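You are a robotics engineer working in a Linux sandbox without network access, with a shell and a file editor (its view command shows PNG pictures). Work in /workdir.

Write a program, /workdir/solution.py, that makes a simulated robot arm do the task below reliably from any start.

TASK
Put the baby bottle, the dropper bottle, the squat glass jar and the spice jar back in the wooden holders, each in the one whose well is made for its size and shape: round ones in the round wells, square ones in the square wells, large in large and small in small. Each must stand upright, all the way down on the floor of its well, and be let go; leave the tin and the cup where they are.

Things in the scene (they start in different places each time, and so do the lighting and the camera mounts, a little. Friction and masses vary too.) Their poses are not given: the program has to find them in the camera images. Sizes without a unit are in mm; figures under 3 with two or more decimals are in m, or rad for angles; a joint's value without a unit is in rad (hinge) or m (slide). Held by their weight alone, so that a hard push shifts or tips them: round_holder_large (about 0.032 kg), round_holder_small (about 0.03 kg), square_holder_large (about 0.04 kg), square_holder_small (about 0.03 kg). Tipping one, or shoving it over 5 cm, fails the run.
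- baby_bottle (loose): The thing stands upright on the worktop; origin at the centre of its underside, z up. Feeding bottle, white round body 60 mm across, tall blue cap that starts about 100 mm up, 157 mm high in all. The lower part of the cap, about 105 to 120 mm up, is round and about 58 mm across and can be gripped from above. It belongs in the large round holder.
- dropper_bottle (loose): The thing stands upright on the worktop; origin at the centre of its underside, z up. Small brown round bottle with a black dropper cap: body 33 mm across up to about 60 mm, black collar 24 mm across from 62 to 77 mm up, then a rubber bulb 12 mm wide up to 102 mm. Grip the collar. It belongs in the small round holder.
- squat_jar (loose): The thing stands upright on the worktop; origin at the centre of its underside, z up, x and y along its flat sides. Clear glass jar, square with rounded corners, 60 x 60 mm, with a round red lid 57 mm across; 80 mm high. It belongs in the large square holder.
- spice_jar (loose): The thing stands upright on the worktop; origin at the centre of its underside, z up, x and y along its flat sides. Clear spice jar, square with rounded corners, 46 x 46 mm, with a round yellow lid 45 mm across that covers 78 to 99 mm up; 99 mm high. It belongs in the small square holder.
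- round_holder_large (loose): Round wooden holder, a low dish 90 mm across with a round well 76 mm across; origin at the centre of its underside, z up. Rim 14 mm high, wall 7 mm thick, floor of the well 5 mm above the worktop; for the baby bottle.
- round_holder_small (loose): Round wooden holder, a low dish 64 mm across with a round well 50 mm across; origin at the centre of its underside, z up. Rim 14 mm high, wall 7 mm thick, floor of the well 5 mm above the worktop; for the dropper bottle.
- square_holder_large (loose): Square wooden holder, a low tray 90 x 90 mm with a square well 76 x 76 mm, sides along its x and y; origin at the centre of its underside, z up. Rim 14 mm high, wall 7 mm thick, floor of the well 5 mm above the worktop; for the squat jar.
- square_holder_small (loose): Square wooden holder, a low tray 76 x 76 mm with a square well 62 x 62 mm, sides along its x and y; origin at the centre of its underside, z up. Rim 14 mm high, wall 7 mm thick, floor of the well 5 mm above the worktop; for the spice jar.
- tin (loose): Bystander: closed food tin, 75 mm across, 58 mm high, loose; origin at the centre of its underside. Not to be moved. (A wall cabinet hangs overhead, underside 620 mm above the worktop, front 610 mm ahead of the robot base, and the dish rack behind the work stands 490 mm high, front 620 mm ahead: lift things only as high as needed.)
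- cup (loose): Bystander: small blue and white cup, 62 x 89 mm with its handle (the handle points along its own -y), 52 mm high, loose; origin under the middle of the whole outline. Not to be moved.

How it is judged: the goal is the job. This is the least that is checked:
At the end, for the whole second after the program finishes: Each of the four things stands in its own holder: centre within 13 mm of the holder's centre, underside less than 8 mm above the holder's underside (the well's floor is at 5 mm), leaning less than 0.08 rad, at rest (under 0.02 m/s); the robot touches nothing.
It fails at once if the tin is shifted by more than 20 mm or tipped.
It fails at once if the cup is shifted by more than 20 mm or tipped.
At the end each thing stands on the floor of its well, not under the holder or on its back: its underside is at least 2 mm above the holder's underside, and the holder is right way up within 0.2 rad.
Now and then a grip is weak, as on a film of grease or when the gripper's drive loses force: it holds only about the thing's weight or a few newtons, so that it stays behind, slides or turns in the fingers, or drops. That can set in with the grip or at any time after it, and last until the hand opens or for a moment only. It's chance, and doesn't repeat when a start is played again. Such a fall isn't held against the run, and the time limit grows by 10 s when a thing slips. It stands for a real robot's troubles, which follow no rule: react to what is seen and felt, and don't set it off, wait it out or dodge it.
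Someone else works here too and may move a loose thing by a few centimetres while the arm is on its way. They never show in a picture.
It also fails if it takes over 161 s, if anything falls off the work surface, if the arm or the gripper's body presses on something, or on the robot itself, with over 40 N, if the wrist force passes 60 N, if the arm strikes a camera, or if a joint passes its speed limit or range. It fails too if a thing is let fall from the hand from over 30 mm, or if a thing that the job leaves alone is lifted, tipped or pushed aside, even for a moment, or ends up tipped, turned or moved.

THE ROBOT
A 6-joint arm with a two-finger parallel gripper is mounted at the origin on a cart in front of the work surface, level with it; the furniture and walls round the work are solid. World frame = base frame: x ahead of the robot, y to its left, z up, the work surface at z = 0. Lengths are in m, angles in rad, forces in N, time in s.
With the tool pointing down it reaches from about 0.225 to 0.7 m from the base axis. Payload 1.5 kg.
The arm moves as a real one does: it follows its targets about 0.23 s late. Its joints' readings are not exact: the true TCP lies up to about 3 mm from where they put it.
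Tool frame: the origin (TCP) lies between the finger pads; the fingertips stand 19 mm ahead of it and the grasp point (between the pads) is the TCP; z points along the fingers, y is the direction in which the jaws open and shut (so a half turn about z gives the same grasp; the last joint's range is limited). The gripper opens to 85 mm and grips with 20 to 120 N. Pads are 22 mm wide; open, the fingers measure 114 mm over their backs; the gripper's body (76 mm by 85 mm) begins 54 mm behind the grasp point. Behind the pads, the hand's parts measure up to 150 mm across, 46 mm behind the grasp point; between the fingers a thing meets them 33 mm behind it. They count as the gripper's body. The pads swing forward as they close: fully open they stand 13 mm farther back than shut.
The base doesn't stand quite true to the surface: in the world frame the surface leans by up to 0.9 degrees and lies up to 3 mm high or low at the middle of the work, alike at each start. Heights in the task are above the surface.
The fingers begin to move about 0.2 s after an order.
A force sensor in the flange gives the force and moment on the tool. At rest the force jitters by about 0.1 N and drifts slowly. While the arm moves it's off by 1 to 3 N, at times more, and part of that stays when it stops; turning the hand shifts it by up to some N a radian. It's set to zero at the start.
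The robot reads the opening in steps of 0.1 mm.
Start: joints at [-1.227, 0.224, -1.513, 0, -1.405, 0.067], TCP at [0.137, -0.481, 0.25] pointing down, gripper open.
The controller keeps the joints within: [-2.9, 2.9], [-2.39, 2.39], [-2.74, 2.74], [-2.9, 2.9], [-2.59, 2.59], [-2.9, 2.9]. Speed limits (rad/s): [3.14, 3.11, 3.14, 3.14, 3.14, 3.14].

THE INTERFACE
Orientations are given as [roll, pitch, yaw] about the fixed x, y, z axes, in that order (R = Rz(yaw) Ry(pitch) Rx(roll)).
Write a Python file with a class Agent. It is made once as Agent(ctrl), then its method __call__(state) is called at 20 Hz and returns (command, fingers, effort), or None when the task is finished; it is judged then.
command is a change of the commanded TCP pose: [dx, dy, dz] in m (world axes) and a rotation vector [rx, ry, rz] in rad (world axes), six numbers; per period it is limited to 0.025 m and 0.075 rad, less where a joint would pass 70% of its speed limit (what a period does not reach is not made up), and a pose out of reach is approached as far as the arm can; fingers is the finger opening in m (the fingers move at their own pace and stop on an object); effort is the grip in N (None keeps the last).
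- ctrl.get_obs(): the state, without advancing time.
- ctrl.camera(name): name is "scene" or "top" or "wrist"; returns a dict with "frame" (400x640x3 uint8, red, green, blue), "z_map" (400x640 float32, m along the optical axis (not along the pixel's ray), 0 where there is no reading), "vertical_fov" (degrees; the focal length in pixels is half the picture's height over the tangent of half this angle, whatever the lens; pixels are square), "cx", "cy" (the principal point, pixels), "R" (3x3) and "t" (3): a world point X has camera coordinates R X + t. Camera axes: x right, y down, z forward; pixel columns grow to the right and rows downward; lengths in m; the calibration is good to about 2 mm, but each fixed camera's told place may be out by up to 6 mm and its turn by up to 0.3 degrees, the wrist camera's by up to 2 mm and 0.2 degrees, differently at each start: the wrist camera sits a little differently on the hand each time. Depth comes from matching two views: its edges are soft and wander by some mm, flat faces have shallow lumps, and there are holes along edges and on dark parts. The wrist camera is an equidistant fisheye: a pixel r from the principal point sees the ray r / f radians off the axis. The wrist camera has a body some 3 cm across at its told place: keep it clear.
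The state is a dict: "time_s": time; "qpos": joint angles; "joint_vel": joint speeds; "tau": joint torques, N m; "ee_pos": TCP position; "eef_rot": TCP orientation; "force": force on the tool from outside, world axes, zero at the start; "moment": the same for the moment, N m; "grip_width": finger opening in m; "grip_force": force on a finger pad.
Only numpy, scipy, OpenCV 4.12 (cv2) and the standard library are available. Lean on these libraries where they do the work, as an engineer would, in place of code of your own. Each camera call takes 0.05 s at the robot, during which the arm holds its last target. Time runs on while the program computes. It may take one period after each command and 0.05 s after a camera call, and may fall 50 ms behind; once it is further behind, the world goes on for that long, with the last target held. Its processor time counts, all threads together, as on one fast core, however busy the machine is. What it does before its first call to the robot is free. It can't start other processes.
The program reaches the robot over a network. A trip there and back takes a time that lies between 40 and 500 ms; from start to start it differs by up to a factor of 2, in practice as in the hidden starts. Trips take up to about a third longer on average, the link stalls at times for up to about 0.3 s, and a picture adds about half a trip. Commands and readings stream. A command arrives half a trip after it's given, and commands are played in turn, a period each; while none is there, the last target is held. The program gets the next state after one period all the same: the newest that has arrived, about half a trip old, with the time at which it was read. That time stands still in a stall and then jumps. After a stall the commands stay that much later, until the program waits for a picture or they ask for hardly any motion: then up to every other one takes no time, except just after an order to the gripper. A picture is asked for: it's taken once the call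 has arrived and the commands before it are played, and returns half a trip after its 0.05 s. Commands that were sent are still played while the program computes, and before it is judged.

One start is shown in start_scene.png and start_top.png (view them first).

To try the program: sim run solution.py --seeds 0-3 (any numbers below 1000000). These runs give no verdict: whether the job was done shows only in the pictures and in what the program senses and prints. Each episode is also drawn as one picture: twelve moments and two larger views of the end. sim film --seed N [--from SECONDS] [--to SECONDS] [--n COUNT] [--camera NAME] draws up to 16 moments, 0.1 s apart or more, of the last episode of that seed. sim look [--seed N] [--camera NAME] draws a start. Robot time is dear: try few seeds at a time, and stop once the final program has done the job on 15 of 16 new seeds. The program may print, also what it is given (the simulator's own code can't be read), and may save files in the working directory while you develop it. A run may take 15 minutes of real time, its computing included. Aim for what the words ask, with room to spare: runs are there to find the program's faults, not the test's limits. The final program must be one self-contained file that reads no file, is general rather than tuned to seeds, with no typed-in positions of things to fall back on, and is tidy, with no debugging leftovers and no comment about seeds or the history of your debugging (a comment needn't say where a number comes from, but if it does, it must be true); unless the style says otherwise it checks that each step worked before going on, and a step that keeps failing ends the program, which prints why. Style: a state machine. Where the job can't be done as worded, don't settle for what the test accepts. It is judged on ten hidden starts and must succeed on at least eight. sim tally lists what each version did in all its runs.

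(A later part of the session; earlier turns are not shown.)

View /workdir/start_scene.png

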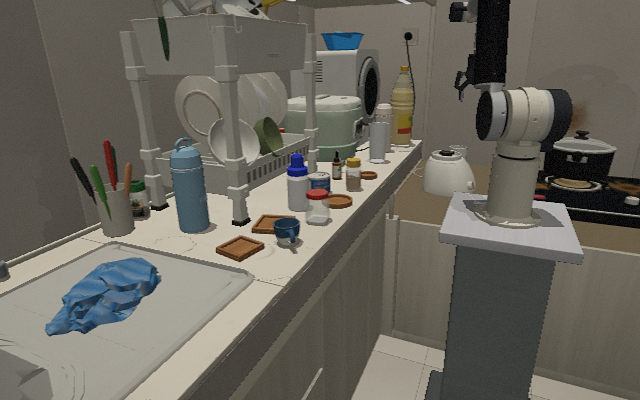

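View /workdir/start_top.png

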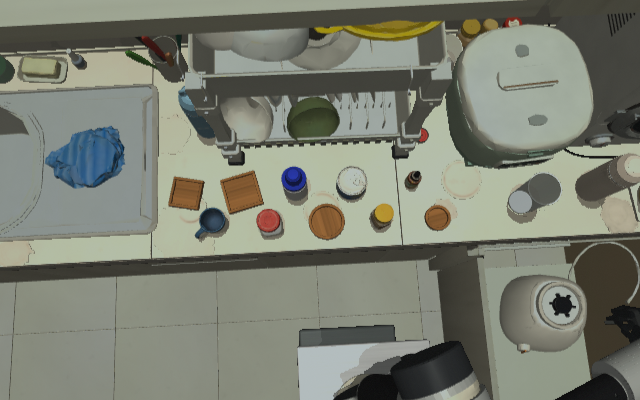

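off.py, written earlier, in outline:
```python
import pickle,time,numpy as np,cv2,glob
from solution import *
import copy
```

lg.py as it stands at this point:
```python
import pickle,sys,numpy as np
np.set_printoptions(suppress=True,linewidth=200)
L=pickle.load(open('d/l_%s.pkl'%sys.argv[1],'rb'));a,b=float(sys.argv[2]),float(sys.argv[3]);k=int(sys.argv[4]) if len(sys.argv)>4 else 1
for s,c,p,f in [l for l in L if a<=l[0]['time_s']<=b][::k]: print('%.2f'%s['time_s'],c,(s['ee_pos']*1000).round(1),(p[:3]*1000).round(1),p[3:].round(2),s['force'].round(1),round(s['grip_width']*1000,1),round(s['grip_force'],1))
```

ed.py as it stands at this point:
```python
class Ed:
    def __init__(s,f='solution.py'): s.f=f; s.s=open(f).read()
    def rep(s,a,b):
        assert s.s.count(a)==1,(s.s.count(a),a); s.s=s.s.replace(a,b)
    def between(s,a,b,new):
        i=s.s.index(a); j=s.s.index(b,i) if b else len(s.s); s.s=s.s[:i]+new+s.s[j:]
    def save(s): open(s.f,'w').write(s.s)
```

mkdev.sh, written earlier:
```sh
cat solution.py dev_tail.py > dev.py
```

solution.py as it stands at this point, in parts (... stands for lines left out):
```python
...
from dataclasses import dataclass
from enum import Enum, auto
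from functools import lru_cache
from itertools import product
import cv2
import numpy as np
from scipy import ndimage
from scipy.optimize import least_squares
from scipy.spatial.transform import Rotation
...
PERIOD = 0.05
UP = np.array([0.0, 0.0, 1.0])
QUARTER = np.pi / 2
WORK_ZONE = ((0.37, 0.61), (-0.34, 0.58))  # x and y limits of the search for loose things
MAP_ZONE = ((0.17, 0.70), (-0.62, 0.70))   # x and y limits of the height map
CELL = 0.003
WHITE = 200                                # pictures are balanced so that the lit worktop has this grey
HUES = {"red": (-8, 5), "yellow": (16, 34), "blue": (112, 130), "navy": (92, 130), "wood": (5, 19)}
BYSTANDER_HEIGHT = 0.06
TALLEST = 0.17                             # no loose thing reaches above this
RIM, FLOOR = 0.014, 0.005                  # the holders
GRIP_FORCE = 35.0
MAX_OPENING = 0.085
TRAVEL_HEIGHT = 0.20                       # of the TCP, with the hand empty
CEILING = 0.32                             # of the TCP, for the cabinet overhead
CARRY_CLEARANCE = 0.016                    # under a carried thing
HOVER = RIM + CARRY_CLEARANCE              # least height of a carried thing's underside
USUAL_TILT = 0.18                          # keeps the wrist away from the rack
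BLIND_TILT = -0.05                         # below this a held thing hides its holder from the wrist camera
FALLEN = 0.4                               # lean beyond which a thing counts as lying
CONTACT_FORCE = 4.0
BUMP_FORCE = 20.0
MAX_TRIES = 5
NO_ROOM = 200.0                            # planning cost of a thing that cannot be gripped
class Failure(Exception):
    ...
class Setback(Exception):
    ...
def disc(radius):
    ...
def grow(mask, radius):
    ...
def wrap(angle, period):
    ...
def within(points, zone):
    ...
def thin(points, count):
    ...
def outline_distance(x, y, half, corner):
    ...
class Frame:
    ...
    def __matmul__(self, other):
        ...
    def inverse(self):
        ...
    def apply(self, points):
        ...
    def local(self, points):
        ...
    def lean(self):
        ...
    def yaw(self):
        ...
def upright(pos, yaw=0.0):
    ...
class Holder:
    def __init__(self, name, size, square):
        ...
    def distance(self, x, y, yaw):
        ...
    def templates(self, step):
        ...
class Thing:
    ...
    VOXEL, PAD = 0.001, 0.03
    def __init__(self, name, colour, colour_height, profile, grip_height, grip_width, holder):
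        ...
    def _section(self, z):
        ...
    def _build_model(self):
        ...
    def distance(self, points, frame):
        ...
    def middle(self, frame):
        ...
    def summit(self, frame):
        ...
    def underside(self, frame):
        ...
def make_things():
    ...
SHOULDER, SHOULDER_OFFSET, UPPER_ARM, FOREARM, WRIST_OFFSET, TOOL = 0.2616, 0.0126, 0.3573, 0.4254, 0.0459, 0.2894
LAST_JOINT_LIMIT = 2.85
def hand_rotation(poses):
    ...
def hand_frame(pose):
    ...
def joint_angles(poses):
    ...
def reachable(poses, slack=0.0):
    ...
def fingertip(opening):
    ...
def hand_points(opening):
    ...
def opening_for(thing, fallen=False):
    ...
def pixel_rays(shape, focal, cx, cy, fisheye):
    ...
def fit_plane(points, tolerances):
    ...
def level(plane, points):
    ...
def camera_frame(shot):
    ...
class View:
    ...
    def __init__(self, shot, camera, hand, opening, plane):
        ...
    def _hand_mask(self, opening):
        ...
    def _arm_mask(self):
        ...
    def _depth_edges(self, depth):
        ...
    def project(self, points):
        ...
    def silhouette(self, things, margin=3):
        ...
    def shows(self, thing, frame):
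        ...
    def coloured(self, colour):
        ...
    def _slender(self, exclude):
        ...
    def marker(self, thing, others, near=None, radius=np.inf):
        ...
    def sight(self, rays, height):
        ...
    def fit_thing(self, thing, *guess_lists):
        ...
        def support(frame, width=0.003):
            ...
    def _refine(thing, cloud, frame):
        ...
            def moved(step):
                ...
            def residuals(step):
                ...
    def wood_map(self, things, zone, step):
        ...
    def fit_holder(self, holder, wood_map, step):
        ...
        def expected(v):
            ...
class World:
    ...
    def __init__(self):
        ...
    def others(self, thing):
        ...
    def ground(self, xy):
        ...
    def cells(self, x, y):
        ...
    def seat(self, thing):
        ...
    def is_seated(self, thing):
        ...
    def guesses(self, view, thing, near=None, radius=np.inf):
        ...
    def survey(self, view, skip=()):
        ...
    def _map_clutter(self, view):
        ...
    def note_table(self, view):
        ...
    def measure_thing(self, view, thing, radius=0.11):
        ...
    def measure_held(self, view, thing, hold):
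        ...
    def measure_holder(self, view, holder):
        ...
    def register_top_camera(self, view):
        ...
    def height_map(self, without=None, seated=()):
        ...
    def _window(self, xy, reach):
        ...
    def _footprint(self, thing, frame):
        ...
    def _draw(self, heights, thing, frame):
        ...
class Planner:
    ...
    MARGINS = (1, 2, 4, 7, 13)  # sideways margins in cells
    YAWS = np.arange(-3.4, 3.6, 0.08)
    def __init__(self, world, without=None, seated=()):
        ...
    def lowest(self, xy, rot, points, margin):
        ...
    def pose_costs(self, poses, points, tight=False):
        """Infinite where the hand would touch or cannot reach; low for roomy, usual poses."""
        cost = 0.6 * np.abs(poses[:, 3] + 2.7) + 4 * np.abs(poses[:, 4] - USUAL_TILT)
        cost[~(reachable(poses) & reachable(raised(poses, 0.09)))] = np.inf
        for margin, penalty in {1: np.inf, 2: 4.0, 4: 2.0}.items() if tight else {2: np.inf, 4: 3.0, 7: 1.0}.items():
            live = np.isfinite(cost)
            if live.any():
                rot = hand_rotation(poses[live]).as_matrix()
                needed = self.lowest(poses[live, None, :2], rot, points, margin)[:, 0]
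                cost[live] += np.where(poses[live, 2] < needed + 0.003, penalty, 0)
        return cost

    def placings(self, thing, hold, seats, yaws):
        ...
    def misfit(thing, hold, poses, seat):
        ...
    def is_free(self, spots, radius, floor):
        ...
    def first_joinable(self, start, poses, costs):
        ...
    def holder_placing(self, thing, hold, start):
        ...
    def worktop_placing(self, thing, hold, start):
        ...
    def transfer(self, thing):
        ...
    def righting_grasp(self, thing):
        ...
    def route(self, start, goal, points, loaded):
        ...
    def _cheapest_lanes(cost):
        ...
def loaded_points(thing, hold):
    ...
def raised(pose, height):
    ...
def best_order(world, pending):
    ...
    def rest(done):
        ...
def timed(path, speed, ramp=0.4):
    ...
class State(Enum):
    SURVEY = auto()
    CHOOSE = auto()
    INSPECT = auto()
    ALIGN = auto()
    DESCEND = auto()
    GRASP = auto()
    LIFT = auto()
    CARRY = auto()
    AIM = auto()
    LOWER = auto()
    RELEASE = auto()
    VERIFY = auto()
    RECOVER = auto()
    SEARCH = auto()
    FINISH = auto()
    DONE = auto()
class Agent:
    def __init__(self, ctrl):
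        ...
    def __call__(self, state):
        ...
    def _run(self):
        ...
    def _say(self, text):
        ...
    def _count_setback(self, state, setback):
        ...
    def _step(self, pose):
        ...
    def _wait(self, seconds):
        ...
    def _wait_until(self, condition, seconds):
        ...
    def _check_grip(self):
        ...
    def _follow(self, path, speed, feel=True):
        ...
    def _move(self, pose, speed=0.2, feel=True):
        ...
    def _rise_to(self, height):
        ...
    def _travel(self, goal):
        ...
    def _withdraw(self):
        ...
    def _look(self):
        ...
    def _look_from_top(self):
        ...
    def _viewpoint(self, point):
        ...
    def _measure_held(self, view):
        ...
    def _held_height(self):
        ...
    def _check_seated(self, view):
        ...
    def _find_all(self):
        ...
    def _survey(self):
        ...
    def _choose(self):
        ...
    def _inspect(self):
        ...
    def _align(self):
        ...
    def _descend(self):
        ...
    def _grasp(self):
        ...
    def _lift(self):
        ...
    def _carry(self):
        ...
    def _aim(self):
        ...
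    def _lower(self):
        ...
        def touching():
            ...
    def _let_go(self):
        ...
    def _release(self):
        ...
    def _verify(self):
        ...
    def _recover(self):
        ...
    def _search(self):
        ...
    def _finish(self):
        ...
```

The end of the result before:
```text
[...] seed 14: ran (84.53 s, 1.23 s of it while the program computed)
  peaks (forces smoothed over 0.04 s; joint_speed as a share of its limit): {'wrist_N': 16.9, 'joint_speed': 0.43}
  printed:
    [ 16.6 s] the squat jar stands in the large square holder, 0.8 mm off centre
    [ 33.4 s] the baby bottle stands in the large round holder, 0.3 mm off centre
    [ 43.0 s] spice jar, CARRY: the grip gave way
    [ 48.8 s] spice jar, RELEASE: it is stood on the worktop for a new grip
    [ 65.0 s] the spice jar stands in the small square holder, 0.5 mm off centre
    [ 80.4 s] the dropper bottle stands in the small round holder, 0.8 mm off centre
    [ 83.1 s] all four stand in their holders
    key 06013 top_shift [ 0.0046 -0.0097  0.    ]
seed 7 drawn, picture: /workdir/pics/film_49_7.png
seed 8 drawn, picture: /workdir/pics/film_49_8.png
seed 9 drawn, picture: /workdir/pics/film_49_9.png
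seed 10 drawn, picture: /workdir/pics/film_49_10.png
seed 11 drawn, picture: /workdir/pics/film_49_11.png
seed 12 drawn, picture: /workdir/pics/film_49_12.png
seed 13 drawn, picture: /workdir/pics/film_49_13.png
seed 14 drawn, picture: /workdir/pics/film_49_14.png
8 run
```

```bash
cd /workdir; cat > chk.py <<'E'
from off import *
import os
ims=[];qs=[]
for f in sorted(glob.glob('d/l_*')):
    key=f[4:9];P=sum([pickle.load(open(g,'rb')) for g in sorted(glob.glob('d/r_%s_*'%key))],[])
    if not P: continue
    tops=[p['shot'] for p in P if p['name']=='top'];a,b=[t['frame'][125:265,150:500,::-1] for t in (tops[0],tops[-1])]
    ims.append(cv2.resize(np.hstack([a,b,np.clip(cv2.absdiff(a,b).astype(int)*3,0,255).astype(np.uint8)]),None,fx=1.7,fy=1.7,interpolation=0))
    W=fresh();W.survey(View(tops[0],camera_frame(tops[0]),None,0,W.plane))
    mount=camera_frame(P[0]['shot']).inverse()@hand_frame(P[0]['pose']);o=[]
    for p in P:
        if p['state']=='AIM' and p['name']=='wrist':
            th=[t for t in W.things if t.name==p['thing']][0];c=camera_frame(p['shot']);v=View(p['shot'],c,c@mount,p['obs']['grip_width'],W.plane)
            W.measure_held(v,th,Frame(*p['hold']));h=th.holder;d=th.distance(v.points[v.solid&(v.height>.017)],th.frame)
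            fit=v.fit_holder(h,v.wood_map(W.things,h.xy[:,None]+np.array([-1,1])*(1.42*h.half+.06),.001),.001)
            o.append('%s q%.2f s%.2f n%d/%.2f'%(th.name[:3],v.quality,fit[2] if fit else -1,(abs(d)<.003).sum(),(abs(d)<.003).sum()/(d<.012).sum()))
    print(key,' | '.join(o[::2]))
cv2.imwrite('m.png',np.vstack(ims))
E
python3 chk.py; python3 lg.py 00691 9 13 6; grep -A3 'seed 8:' out.txt | tail -1;  grep -A10 'seed 14:' out.txt | tail -5; python3 lg.py 06013 42.5 44 3
```

View /workdir/m.png

```text
00691 squ q0.97 s0.62 n16785/1.00 | bab q0.99 s0.61 n19518/1.00 | dro q0.97 s0.71 n4862/1.00 | spi q0.99 s0.62 n12353/1.00
06013 squ q0.99 s0.58 n16921/1.00 | bab q0.99 s0.60 n19792/1.00 | spi q1.00 s-1.00 n12045/1.00 | spi q0.98 s0.63 n12390/1.00 | dro q0.97 s0.71 n4702/1.00
10948 spi q1.00 s0.64 n12453/1.00 | dro q0.98 s0.71 n4629/1.00 | squ q0.99 s0.60 n16849/1.00 | bab q0.99 s0.61 n19630/1.00
30748 squ q0.98 s0.57 n16718/1.00 | dro q0.96 s0.69 n4351/1.00 | spi q0.98 s0.62 n12437/1.00 | bab q0.98 s0.61 n18803/1.00
32817 dro q0.95 s0.71 n4448/1.00 | squ q0.98 s0.60 n16716/1.00 | bab q0.98 s0.61 n19464/1.00 | spi q0.98 s0.63 n12558/1.00
32921 squ q0.99 s0.61 n16700/1.00 | bab q0.98 s0.61 n19489/1.00 | spi q0.98 s0.62 n12374/1.00 | dro q0.96 s0.71 n4249/1.00
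79259 bab q0.98 s0.62 n19792/1.00 | squ q0.99 s0.60 n16740/1.00 | dro q0.97 s0.70 n4533/1.00 | spi q0.99 s0.62 n12556/1.00
93420 spi q0.98 s0.63 n12211/1.00 | dro q0.96 s0.70 n4675/1.00 | squ q0.98 s0.60 n16437/0.99 | bab q0.98 s0.61 n19342/1.00
9.00 LIFT [448.7 204.5  84.4] [448.3 204.6 106.4] [-1.72  0.18] [-0.3  1.2  8.8] 55.2 36.9
9.31 LIFT [446.4 204.3 100. ] [448.3 204.6 113.4] [-1.72  0.18] [-1.5  2.5 -3.2] 55.1 37.5
9.60 LIFT [448.1 204.4 112.4] [448.3 204.6 113.4] [-1.72  0.18] [-1.4  2.9 -4.1] 55.1 37.5
10.09 CARRY [448.3 204.3 113.9] [449.  185.9 113.9] [-1.71  0.18] [-2.   2.4 -3.8] 55.1 37.5
10.38 CARRY [451.5 194.1 117.2] [451.3 130.  115.5] [-1.69  0.18] [-1.   3.6 -3.4] 55.1 37.5
10.69 CARRY [453.4 141.8 117.8] [453.7  70.2 115.8] [-1.67  0.18] [-2.2  3.7 -3. ] 55.1 37.5
10.99 CARRY [456.   82.4 118.3] [456.1  10.5 116.1] [-1.65  0.18] [-1.6  3.1 -3.4] 55.1 37.5
11.28 CARRY [455.3  31.  118.2] [458.5 -48.  116.3] [-1.63  0.18] [-1.   2.8 -3. ] 55.1 37.5
11.60 CARRY [456.6  -0.9 117.6] [459.6 -74.1 115.9] [-1.63  0.18] [-0.7  3.1 -2.7] 55.1 37.5
11.89 AIM [459.  -50.2 117.8] [459.6 -74.1 115.9] [-1.63  0.18] [-0.8  1.  -3.2] 55.1 37.5
12.42 AIM [459.6 -73.6 116.6] [459.4 -74.3 112.5] [-1.63  0.18] [-1.   1.4 -3. ] 55.1 37.5
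12.72 AIM [459.1 -74.2 115.1] [459.1 -74.8 105.3] [-1.64  0.18] [-0.8  1.8 -3.3] 55.1 37.5
        SURVE 0.0 CHOOS 0.4 INSPE 1.2 ([449. 204.   3.] l0.00 y-0.28) ALIGN 4.3 ([ 0.45  0.2   0.08 -1.72  0.18] True) DESCE 6.0 ([447. 205.   4.] l0.02 y-0.31) GRASP 7.8 (h[14.4  1.2 78.6] a[-0.18 -0.02] y-0.31 w55.2) LIFT 8.6 (h[14.3  0.4 79.7] a[-0.18 -0.02] y-0.31 w55.1) CARRY 9.9 ([ 0.46 -0.07  0.09 -1.63  0.18] True) AIM 11.6 (h[14.2  0.4 79.7] a[-0.18 -0.02] y-0.22 w55.1) LOWER 13.8 (dz0.0 f8.1 hy-0.22 pose[-1.63  0.18]) RELEA 15.7 VERIF 16.9
    [ 33.4 s] the baby bottle stands in the large round holder, 0.3 mm off centre
        ([456. 215.   9.] l0.01 y0.00) CHOOS 33.4 INSPE 33.4 ([ 456. -213.    6.] l0.02 y-0.03) ALIGN 35.6 ([ 0.46 -0.21  0.1  -2.04  0.18] True) DESCE 37.5 ([ 458. -214.    6.] l0.01 y0.01) GRASP 39.5 (h[16.3 -0.4 94.5] a[-0.17  0.01] y0.01 w44.1) LIFT 40.2 (h[16.5 -1.4 95.3] a[-0.17  0.01] y-0.00 w44.1) CARRY 41.5
    [ 43.0 s] spice jar, CARRY: the grip gave way
        RECOV 43.0 CARRY 43.8 ([ 0.53  0.01  0.1  -2.08  0.17] False) AIM 44.2 (h[17.5 -1.8 98.1] a[-0.17  0.01] y-0.04 w43.8) LOWER 44.9 (dz-1.5 f7.9 hy-0.12 pose[-2.08  0.17]) RELEA 47.6
    [ 48.8 s] spice jar, RELEASE: it is stood on the worktop for a new grip
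42.50 CARRY [ 444.9 -128.7  133.2] [462.6 -58.4 131.1] [-2.07  0.18] [-0.9  0.  -2.1] 44.1 35.9
42.65 CARRY [445.8 -99.  133.2] [484.5 -38.1 130.9] [-2.07  0.18] [-1.   0.4 -2.2] 44.1 35.9
42.80 CARRY [453.1 -72.5 133.2] [506.1 -17.3 130.7] [-2.08  0.18] [-0.5  0.8 -3.3] 44.1 35.9
42.93 CARRY [466.8 -52.9 133.5] [524.7   6.1 130.5] [-2.08  0.18] [-0.4  0.3 -1.9] 44.6 18.7
43.10 RECOVER [489.5 -30.5 133.6] [524.7   6.1 130.5] [-2.08  0.18] [-0.3  1.1 -1.3] 43.8 40.4
43.25 RECOVER [509.3  -9.2 133.4] [524.7   6.1 130.5] [-2.08  0.18] [ 0.2  0.3 -1.1] 43.8 40.4
43.63 RECOVER [523.6   5.2 131.4] [524.7   6.1 130.5] [-2.08  0.18] [-0.3  0.6 -2. ] 43.8 40.4
43.77 CARRY [524.2   5.4 131.2] [524.9   6.4 130.3] [-2.08  0.17] [-0.2  0.5 -1.7] 43.8 40.4
43.93 CARRY [524.5   5.6 131.1] [525.    6.5 125.7] [-2.08  0.17] [-0.2  0.4 -2.1] 43.8 40.4
```

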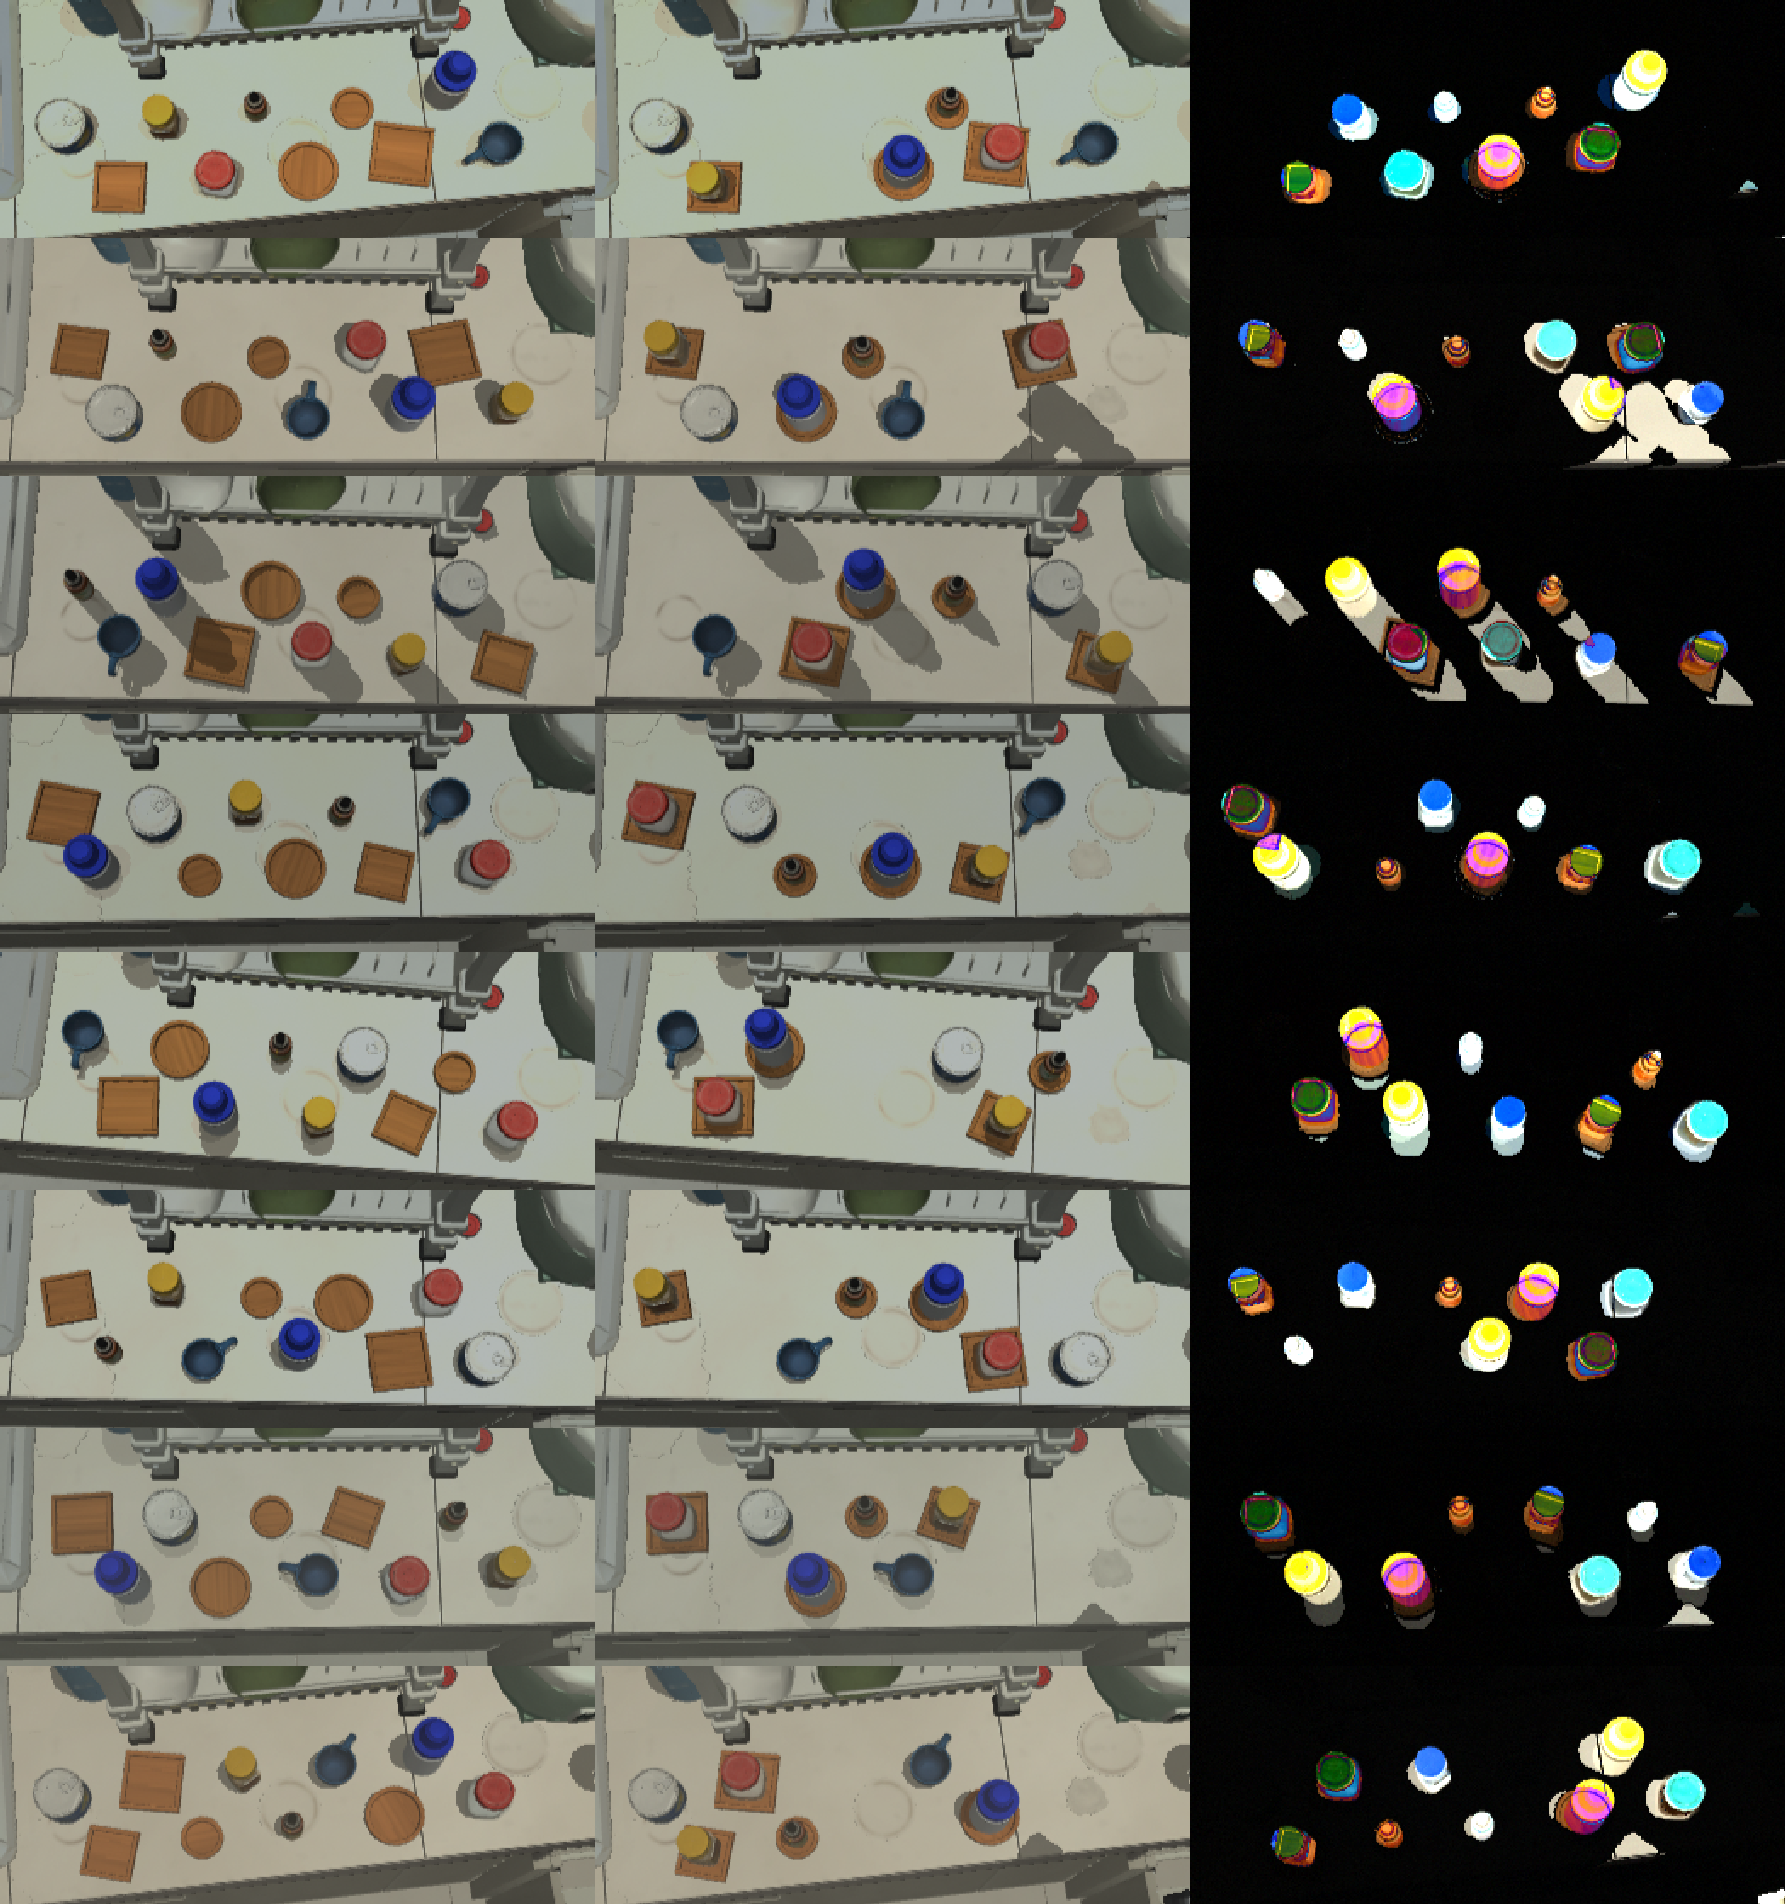

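```bash
cd /workdir; python3 - <<'E'
from ed import Ed
e=Ed()
e.rep('''        for margin, penalty in {1: np.inf, 2: 4.0, 4: 2.0}.items() if tight else {2: np.inf, 4: 3.0, 7: 1.0}.items():
''','''        penalties = {1: np.inf, 2: 4.0, 4: 2.0} if tight else {2: np.inf, 4: 3.0, 7: 1.0, 13: 0.7}
        for margin, penalty in penalties.items():
''')
e.save()
E
cat > drop_tail.py <<'E'


_Dev = Agent
class Agent(_Dev):
    n=0; k=0; dropped=None
    def __call__(s,st):
        r=super().__call__(st)
        if s.dropped is None: s.dropped=[]
        s.n=s.n+1 if s.cur=='CARRY' else 0
        if r and s.n>=17 and s.thing not in s.dropped and len(s.dropped)<2:
            s.dropped.append(s.thing); s.k=6; s._say('DROP %s at %s'%(s.thing.name,s.pose.round(3)))
        if r and s.k: s.k-=1; r=(r[0],s.thing.grip_width+.004,r[2])
        return r
E
echo 'cat dev.py drop_tail.py > drop.py' >> mkdev.sh; sh mkdev.sh; rm d/r_*; sim run drop.py --seeds 7,9,10,13 > out.txt; grep -v '^        ' out.txt
```

```text
seed 7: ran (85.41 s, 1.65 s of it while the program computed)
  peaks (forces smoothed over 0.04 s; joint_speed as a share of its limit): {'wrist_N': 18.92, 'joint_speed': 0.48}
  printed:
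    [ 10.4 s] DROP squat jar at [ 0.445 -0.073  0.117 -2.19   0.181]
    [ 10.8 s] squat jar, CARRY: the grip gave way
    [ 31.5 s] the squat jar stands in the large square holder, 0.2 mm off centre
    [ 40.5 s] DROP dropper bottle at [ 0.458  0.103  0.119 -2.315  0.185]
    [ 40.8 s] dropper bottle, CARRY: the grip gave way
    [ 49.2 s] the dropper bottle stands in the small round holder, 0.4 mm off centre
    [ 64.0 s] the spice jar stands in the small square holder, 0.6 mm off centre
    [ 81.6 s] the baby bottle stands in the large round holder, 0.7 mm off centre
    [ 84.0 s] all four stand in their holders
    key 30748 top_shift [-0.0006 -0.0042  0.    ]
seed 9: ran (132.72 s, 4.89 s of it while the program computed)
  peaks (forces smoothed over 0.04 s; joint_speed as a share of its limit): {'wrist_N': 18.03, 'joint_speed': 0.39}; upsets: ['baby_bottle was moved 22 mm at 6.1 s']
  printed:
    [ 11.2 s] DROP dropper bottle at [ 0.522  0.029  0.169 -2.52   0.187]
    [ 11.6 s] dropper bottle, CARRY: the grip gave way
    [ 15.6 s] dropper bottle, ALIGN: there is no room for the hand
    [ 25.9 s] DROP squat jar at [ 0.52  -0.104  0.13  -2.559  0.18 ]
    [ 26.3 s] squat jar, CARRY: the grip gave way
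    [ 30.3 s] squat jar, ALIGN: there is no room for the hand
    [ 49.8 s] the baby bottle stands in the large round holder, 0.7 mm off centre
    [ 63.4 s] spice jar, RELEASE: it is stood on the worktop for a new grip
    [ 76.8 s] spice jar, RELEASE: it is stood on the worktop for a new grip
    [ 90.4 s] spice jar, RELEASE: it is stood on the worktop for a new grip
    [104.0 s] spice jar, RELEASE: it is stood on the worktop for a new grip
    [117.7 s] spice jar, RELEASE: it is stood on the worktop for a new grip
    [131.2 s] spice jar, RELEASE: it is stood on the worktop for a new grip
    [131.2 s] stopped in RELEASE: the spice jar keeps failing: it is stood on the worktop for a new grip
    key 32817 top_shift [-0.0026 -0.004   0.    ]
seed 10: ran (55.43 s, 3.42 s of it while the program computed)
  peaks (forces smoothed over 0.04 s; joint_speed as a share of its limit): {'wrist_N': 9.13, 'joint_speed': 0.46}
  printed:
    [ 10.7 s] DROP spice jar at [ 0.49   0.261  0.13  -2.077  0.184]
    [ 11.1 s] spice jar, CARRY: the grip gave way
    [ 21.9 s] spice jar, DESCEND: it has moved
    [ 28.6 s] spice jar, DESCEND: it has moved
    [ 36.8 s] spice jar, DESCEND: it has moved
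    [ 45.5 s] spice jar, DESCEND: it has moved
    [ 53.9 s] spice jar, DESCEND: it has moved
    [ 53.9 s] stopped in DESCEND: the spice jar keeps failing: it has moved
    key 93420 top_shift [ 0.0039 -0.0053  0.    ]
seed 13: ran (90.3 s, 2.06 s of it while the program computed)
  peaks (forces smoothed over 0.04 s; joint_speed as a share of its limit): {'wrist_N': 20.3, 'joint_speed': 0.37}; upsets: ['baby_bottle was moved 32 mm at 4.2 s']
  printed:
    [ 11.9 s] DROP baby bottle at [ 0.446  0.211  0.149 -2.12   0.169]
    [ 12.7 s] baby bottle, AIM: the grip gave way
    [ 16.8 s] the baby bottle stands in the large round holder, 3.6 mm off centre
    [ 23.3 s] squat jar, LIFT: the grip gave way
    [ 35.1 s] DROP squat jar at [ 0.526  0.021  0.152 -1.873  0.179]
    [ 35.4 s] squat jar, CARRY: the grip gave way
    [ 54.9 s] the squat jar stands in the large square holder, 8.2 mm off centre
    [ 71.7 s] the dropper bottle stands in the small round holder, 0.7 mm off centre
    [ 86.5 s] the spice jar stands in the small square holder, 0.9 mm off centre
    [ 88.9 s] all four stand in their holders
    key 79259 top_shift [-0.002  -0.0025  0.    ]
seed 7 drawn, picture: /workdir/pics/film_53_7.png
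seed 9 drawn, picture: /workdir/pics/film_53_9.png
seed 10 drawn, picture: /workdir/pics/film_53_10.png
seed 13 drawn, picture: /workdir/pics/film_53_13.png
4 run
```

```bash
cd /workdir; sed -n '/seed 9:/,/seed 13:/p' out.txt | grep '^        ' | cut -c 1-330; sed -n '/seed 13:/,$p' out.txt | grep '^        ' | cut -c 1-600; python3 -c "
import cv2,numpy as np
cv2.imwrite('m.png',np.vstack([cv2.imread('pics/film_53_%d.png'%s)[675:] for s in (9,10,13)]))"
```

View /workdir/m.png

```text
        SURVE 0.0 CHOOS 0.5 INSPE 1.5 ([547. 131.   5.] l0.04 y0.00) ALIGN 4.6 ([ 0.55  0.13  0.09 -2.52  0.18] True) DESCE 6.0 ([548. 130.   4.] l0.02 y-0.00) GRASP 8.2 (h[16.6 -0.4 81.8] a[-0.2   0.01] y-0.00 w21.6) LIFT 9.0 (h[16.6  0.3 82.8] a[-0.2  0. ] y-0.00 w21.6) CARRY 10.4
        
        RECOV 11.6 CHOOS 14.3 INSPE 14.3 ([444. -17.  38.] l1.69 y-0.02) ALIGN 15.6
        RECOV 15.6 CHOOS 17.6 INSPE 17.6 ([ 457. -217.    7.] l0.00 y-0.52) ALIGN 19.1 ([ 0.46 -0.22  0.09 -2.68  0.18] True) DESCE 20.8 ([ 457. -217.    7.] l0.01 y-0.55) GRASP 22.9 (h[14.9 -0.3 78.7] a[-0.19  0.  ] y-0.55 w55.2) LIFT 23.6 (h[14.9 -0.8 79.8] a[-0.18  0.01] y-0.53 w55.1) CARRY 25.1
        
        RECOV 26.3 CHOOS 29.1 INSPE 29.2 ([552. -84.  32.] l1.35 y-0.54) ALIGN 30.3
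        RECOV 30.3 CHOOS 32.4 INSPE 32.7 ([425. 204.   6.] l0.00 y-0.00) ALIGN 34.5 ([ 0.42  0.2   0.12 -2.28  0.18] True) DESCE 35.6 ([424. 205.   6.] l0.01 y-0.00) GRASP 39.1 (h[ 21.1   0.2 111.9] a[-0.19 -0.  ] y-0.00 w55.3) LIFT 39.9 (h[ 20.8   0.6 113.1] a[-0.18 -0.  ] y-0.00 w55.3) CARRY 41.3 ([ 0.54  0.28  0.12 -2.28  0.1
        ([543. 285.   9.] l0.01 y-0.00) CHOOS 49.8 INSPE 49.9 ([444.  69.   6.] l0.02 y0.28) ALIGN 51.7 ([ 0.44  0.07  0.1  -2.2   0.18] True) DESCE 53.4 ([444.  69.   5.] l0.01 y0.32) GRASP 55.4 (h[16.7  0.8 94.7] a[-0.18 -0.01] y0.32 w44.1) LIFT 56.2 (h[16.7  1.3 95.6] a[-0.18 -0.01] y0.35 w44.1) CARRY 57.6 ([ 0.44  0.07  0.1 
        INSPE 63.4 ([444.  67.   6.] l0.02 y0.31) ALIGN 65.1 ([ 0.44  0.07  0.1  -2.2   0.18] False) DESCE 66.7 ([444.  67.   5.] l0.02 y0.33) GRASP 68.8 (h[16.8  1.5 94.7] a[-0.18 -0.02] y0.33 w44.1) LIFT 69.6 (h[16.5  1.8 95.7] a[-0.17 -0.02] y0.34 w44.1) CARRY 71.0 ([ 0.45  0.07  0.1  -2.2   0.17] False) AIM 71.9 (h[16.5  1.3
        INSPE 76.8 ([445.  67.   6.] l0.03 y0.33) ALIGN 78.5 ([ 0.45  0.06  0.1  -2.6   0.18] False) DESCE 80.3 ([444.  67.   6.] l0.02 y0.33) GRASP 82.3 (h[17.6  2.  94.5] a[-0.18 -0.02] y0.33 w44.1) LIFT 83.1 (h[17.3  2.8 95.4] a[-0.18 -0.02] y0.33 w44.1) CARRY 84.5 ([ 0.45  0.07  0.1  -2.6   0.18] False) AIM 85.4 (h[17.6  3.1
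        INSPE 90.4 ([445.  67.   6.] l0.03 y0.26) ALIGN 92.1 ([ 0.45  0.06  0.1  -2.6   0.18] False) DESCE 93.8 ([444.  67.   6.] l0.03 y0.35) GRASP 95.9 (h[17.8  3.  94.5] a[-0.19 -0.03] y0.35 w44.1) LIFT 96.7 (h[17.5  3.1 95.4] a[-0.18 -0.03] y0.33 w44.1) CARRY 98.1 ([ 0.45  0.06  0.1  -2.6   0.18] False) AIM 98.9 (h[17.4  2.9
        INSPE 104.0 ([445.  67.   6.] l0.03 y0.28) ALIGN 105.7 ([ 0.45  0.06  0.1  -2.2   0.18] False) DESCE 107.6 ([446.  66.   6.] l0.02 y0.33) GRASP 109.7 (h[17.   1.5 94.6] a[-0.18 -0.02] y0.33 w44.1) LIFT 110.5 (h[16.7  1.4 95.6] a[-0.18 -0.01] y0.30 w44.1) CARRY 111.9 ([ 0.45  0.07  0.1  -2.2   0.18] False) AIM 112.8 (h[16
        INSPE 117.7 ([446.  66.   6.] l0.04 y0.27) ALIGN 119.4 ([ 0.45  0.06  0.1  -2.6   0.18] False) DESCE 121.1 ([446.  66.   6.] l0.03 y0.31) GRASP 123.2 (h[17.6  2.5 94.4] a[-0.18 -0.03] y0.31 w44.1) LIFT 123.9 (h[17.3  2.8 95.5] a[-0.18 -0.03] y0.33 w44.1) CARRY 125.4 ([ 0.45  0.06  0.1  -2.6   0.18] False) AIM 126.2 (h[17
        
        SURVE 0.0 CHOOS 0.6 INSPE 1.3 ([541. 144.   3.] l0.04 y0.52) ALIGN 4.4 ([ 0.54  0.14  0.1  -2.52  0.18] True) DESCE 5.8 ([541. 144.   2.] l0.02 y0.48) GRASP 7.8 (h[17.8  2.4 94.4] a[-0.18 -0.02] y0.48 w44.1) LIFT 8.5 (h[18.  -1.1 95.3] a[-0.19 -0.01] y0.49 w44.1) CARRY 9.9
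        
        RECOV 11.1 RECOV 11.8 CHOOS 14.6 INSPE 14.7 ([540. 379.  34.] l1.59 y0.70) ALIGN 16.1 ([ 0.53  0.47  0.03 -1.41 -0.15] True) DESCE 17.9
        RECOV 21.9 CHOOS 24.9 INSPE 25.1 ([535. 379.  34.] l1.59 y0.46) ALIGN 26.2 ([ 0.54  0.45  0.03 -1.68 -0.15] True) DESCE 27.9
        RECOV 28.6 CHOOS 31.3 INSPE 31.5 ([532. 379.  34.] l1.59 y0.21) ALIGN 32.5 ([0.55 0.46 0.03 1.35 0.  ] True) DESCE 36.1
        RECOV 36.8 CHOOS 41.6 INSPE 41.8 ([550. 380.  33.] l1.58 y0.68) ALIGN 42.8 ([ 0.52  0.47  0.03 -1.25 -0.3 ] True) DESCE 44.9
        RECOV 45.5 CHOOS 48.4 INSPE 48.7 ([533. 379.  34.] l1.59 y0.41) ALIGN 49.8 ([ 0.55  0.45  0.03 -1.73 -0.15] True) DESCE 51.6
        
        SURVE 0.0 CHOOS 0.5 INSPE 1.6 ([434. 315.   5.] l0.01 y-0.00) ALIGN 5.0 ([ 0.43  0.32  0.12 -2.12  0.18] True) DESCE 5.9 ([434. 315.   5.] l0.01 y-0.00) GRASP 9.1 (h[ 21.4   0.3 111.8] a[-0.19 -0.  ] y-0.00 w55.9) LIFT 9.8 (h[ 18.4   0.2 113.5] a[-0.17  0.  ] y0.00 w55.6) CARRY 11.2
        ([ 0.45  0.21  0.12 -2.12  0.17] True) AIM 12.1
        RECOV 12.7 CHOOS 15.8 INSPE 15.8
        ([446. 212.  10.] l0.02 y-0.00) CHOOS 16.8 INSPE 16.9 ([444. -62.   6.] l0.02 y0.38) ALIGN 18.6 ([ 0.45 -0.06  0.09 -1.8   0.18] True) DESCE 20.5 ([445. -62.   6.] l0.01 y0.39) GRASP 22.4 (h[14.3 -0.2 78.7] a[-0.18 -0.  ] y0.39 w55.2) LIFT 23.1
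        RECOV 23.3 CHOOS 27.4 INSPE 27.5 ([442. -61.   6.] l0.02 y0.33) ALIGN 28.5 ([ 0.44 -0.06  0.09 -1.8   0.18] True) DESCE 30.4 ([443. -62.   6.] l0.01 y0.39) GRASP 32.2 (h[14.4  0.4 78.7] a[-0.18 -0.01] y0.39 w55.2) LIFT 32.9 (h[13.7  0.1 79.9] a[-0.17 -0.  ] y0.39 w55.1) CARRY 34.2
        
        RECOV 35.4 RECOV 36.1 CHOOS 38.9 INSPE 39.0 ([528.  11.  17.] l0.20 y0.11) ALIGN 40.1 ([ 0.54  0.01  0.09 -2.04  0.18] True) DESCE 41.6 ([528.  10.  16.] l0.20 y0.11) GRASP 43.6 (h[20.7 14.  76. ] a[-0.26 -0.18] y0.11 w56.3) LIFT 44.3 (h[20.1 12.1 78. ] a[-0.25 -0.17] y0.14 w56.0) CARRY 45.6 ([ 0.56  0.41  0.09 -2.16  0.26] True) AIM 49.2 (h[20.2 11.8 78. ] a[-0.25 -0.16] y0.04 w56.0) LOWER 51.4 (dz0.0 f16.8 hy0.04 pose[-2.12  0.26]) RELEA 53.1 VERIF 54.3
        ([553. 412.   8.] l0.00 y0.01) CHOOS 54.9 INSPE 55.0 ([ 536. -136.    6.] l0.02 y-0.00) ALIGN 57.6 ([ 0.54 -0.14  0.09 -2.52  0.18] True) DESCE 59.0 ([ 537. -137.    5.] l0.02 y-0.00) GRASP 61.1 (h[16.5 -0.2 81.3] a[-0.2   0.01] y-0.00 w21.7) LIFT 61.8 (h[16.7  0.9 82.3] a[-0.19 -0.01] y-0.00 w21.7) CARRY 63.1 ([ 0.55  0.13  0.09 -2.52  0.2 ] True) AIM 64.9 (h[16.6  0.5 82.2] a[-0.19 -0.  ] y-0.00 w21.7) LOWER 67.1 (dz-1.5 f6.7 hy0.00 pose[-2.52  0.2 ]) RELEA 69.8 VERIF 71.1
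        ([550. 131.   9.] l0.02 y-0.00) CHOOS 71.7 INSPE 71.8 ([ 456. -203.    7.] l0.01 y-0.09) ALIGN 73.8 ([ 0.46 -0.2   0.1  -2.52  0.18] True) DESCE 75.2 ([ 456. -204.    7.] l0.01 y-0.13) GRASP 77.1 (h[17.2  0.8 94.5] a[-0.18 -0.01] y-0.13 w44.1) LIFT 77.8 (h[17.6  0.7 95.3] a[-0.18 -0.  ] y-0.12 w44.1) CARRY 79.2 ([ 0.54  0.01  0.11 -2.71  0.18] True) AIM 80.7 (h[ 18.    1.  100.2] a[-0.17 -0.01] y-0.31 w43.7) LOWER 82.7 (dz0.0 f11.3 hy-0.31 pose[-2.69  0.17]) RELEA 84.7 VERIF 85.9
        ([544.   6.  12.] l0.01 y-0.28) CHOOS 86.5 FINIS 86.6 CHOOS 88.9 FINIS 88.9
```

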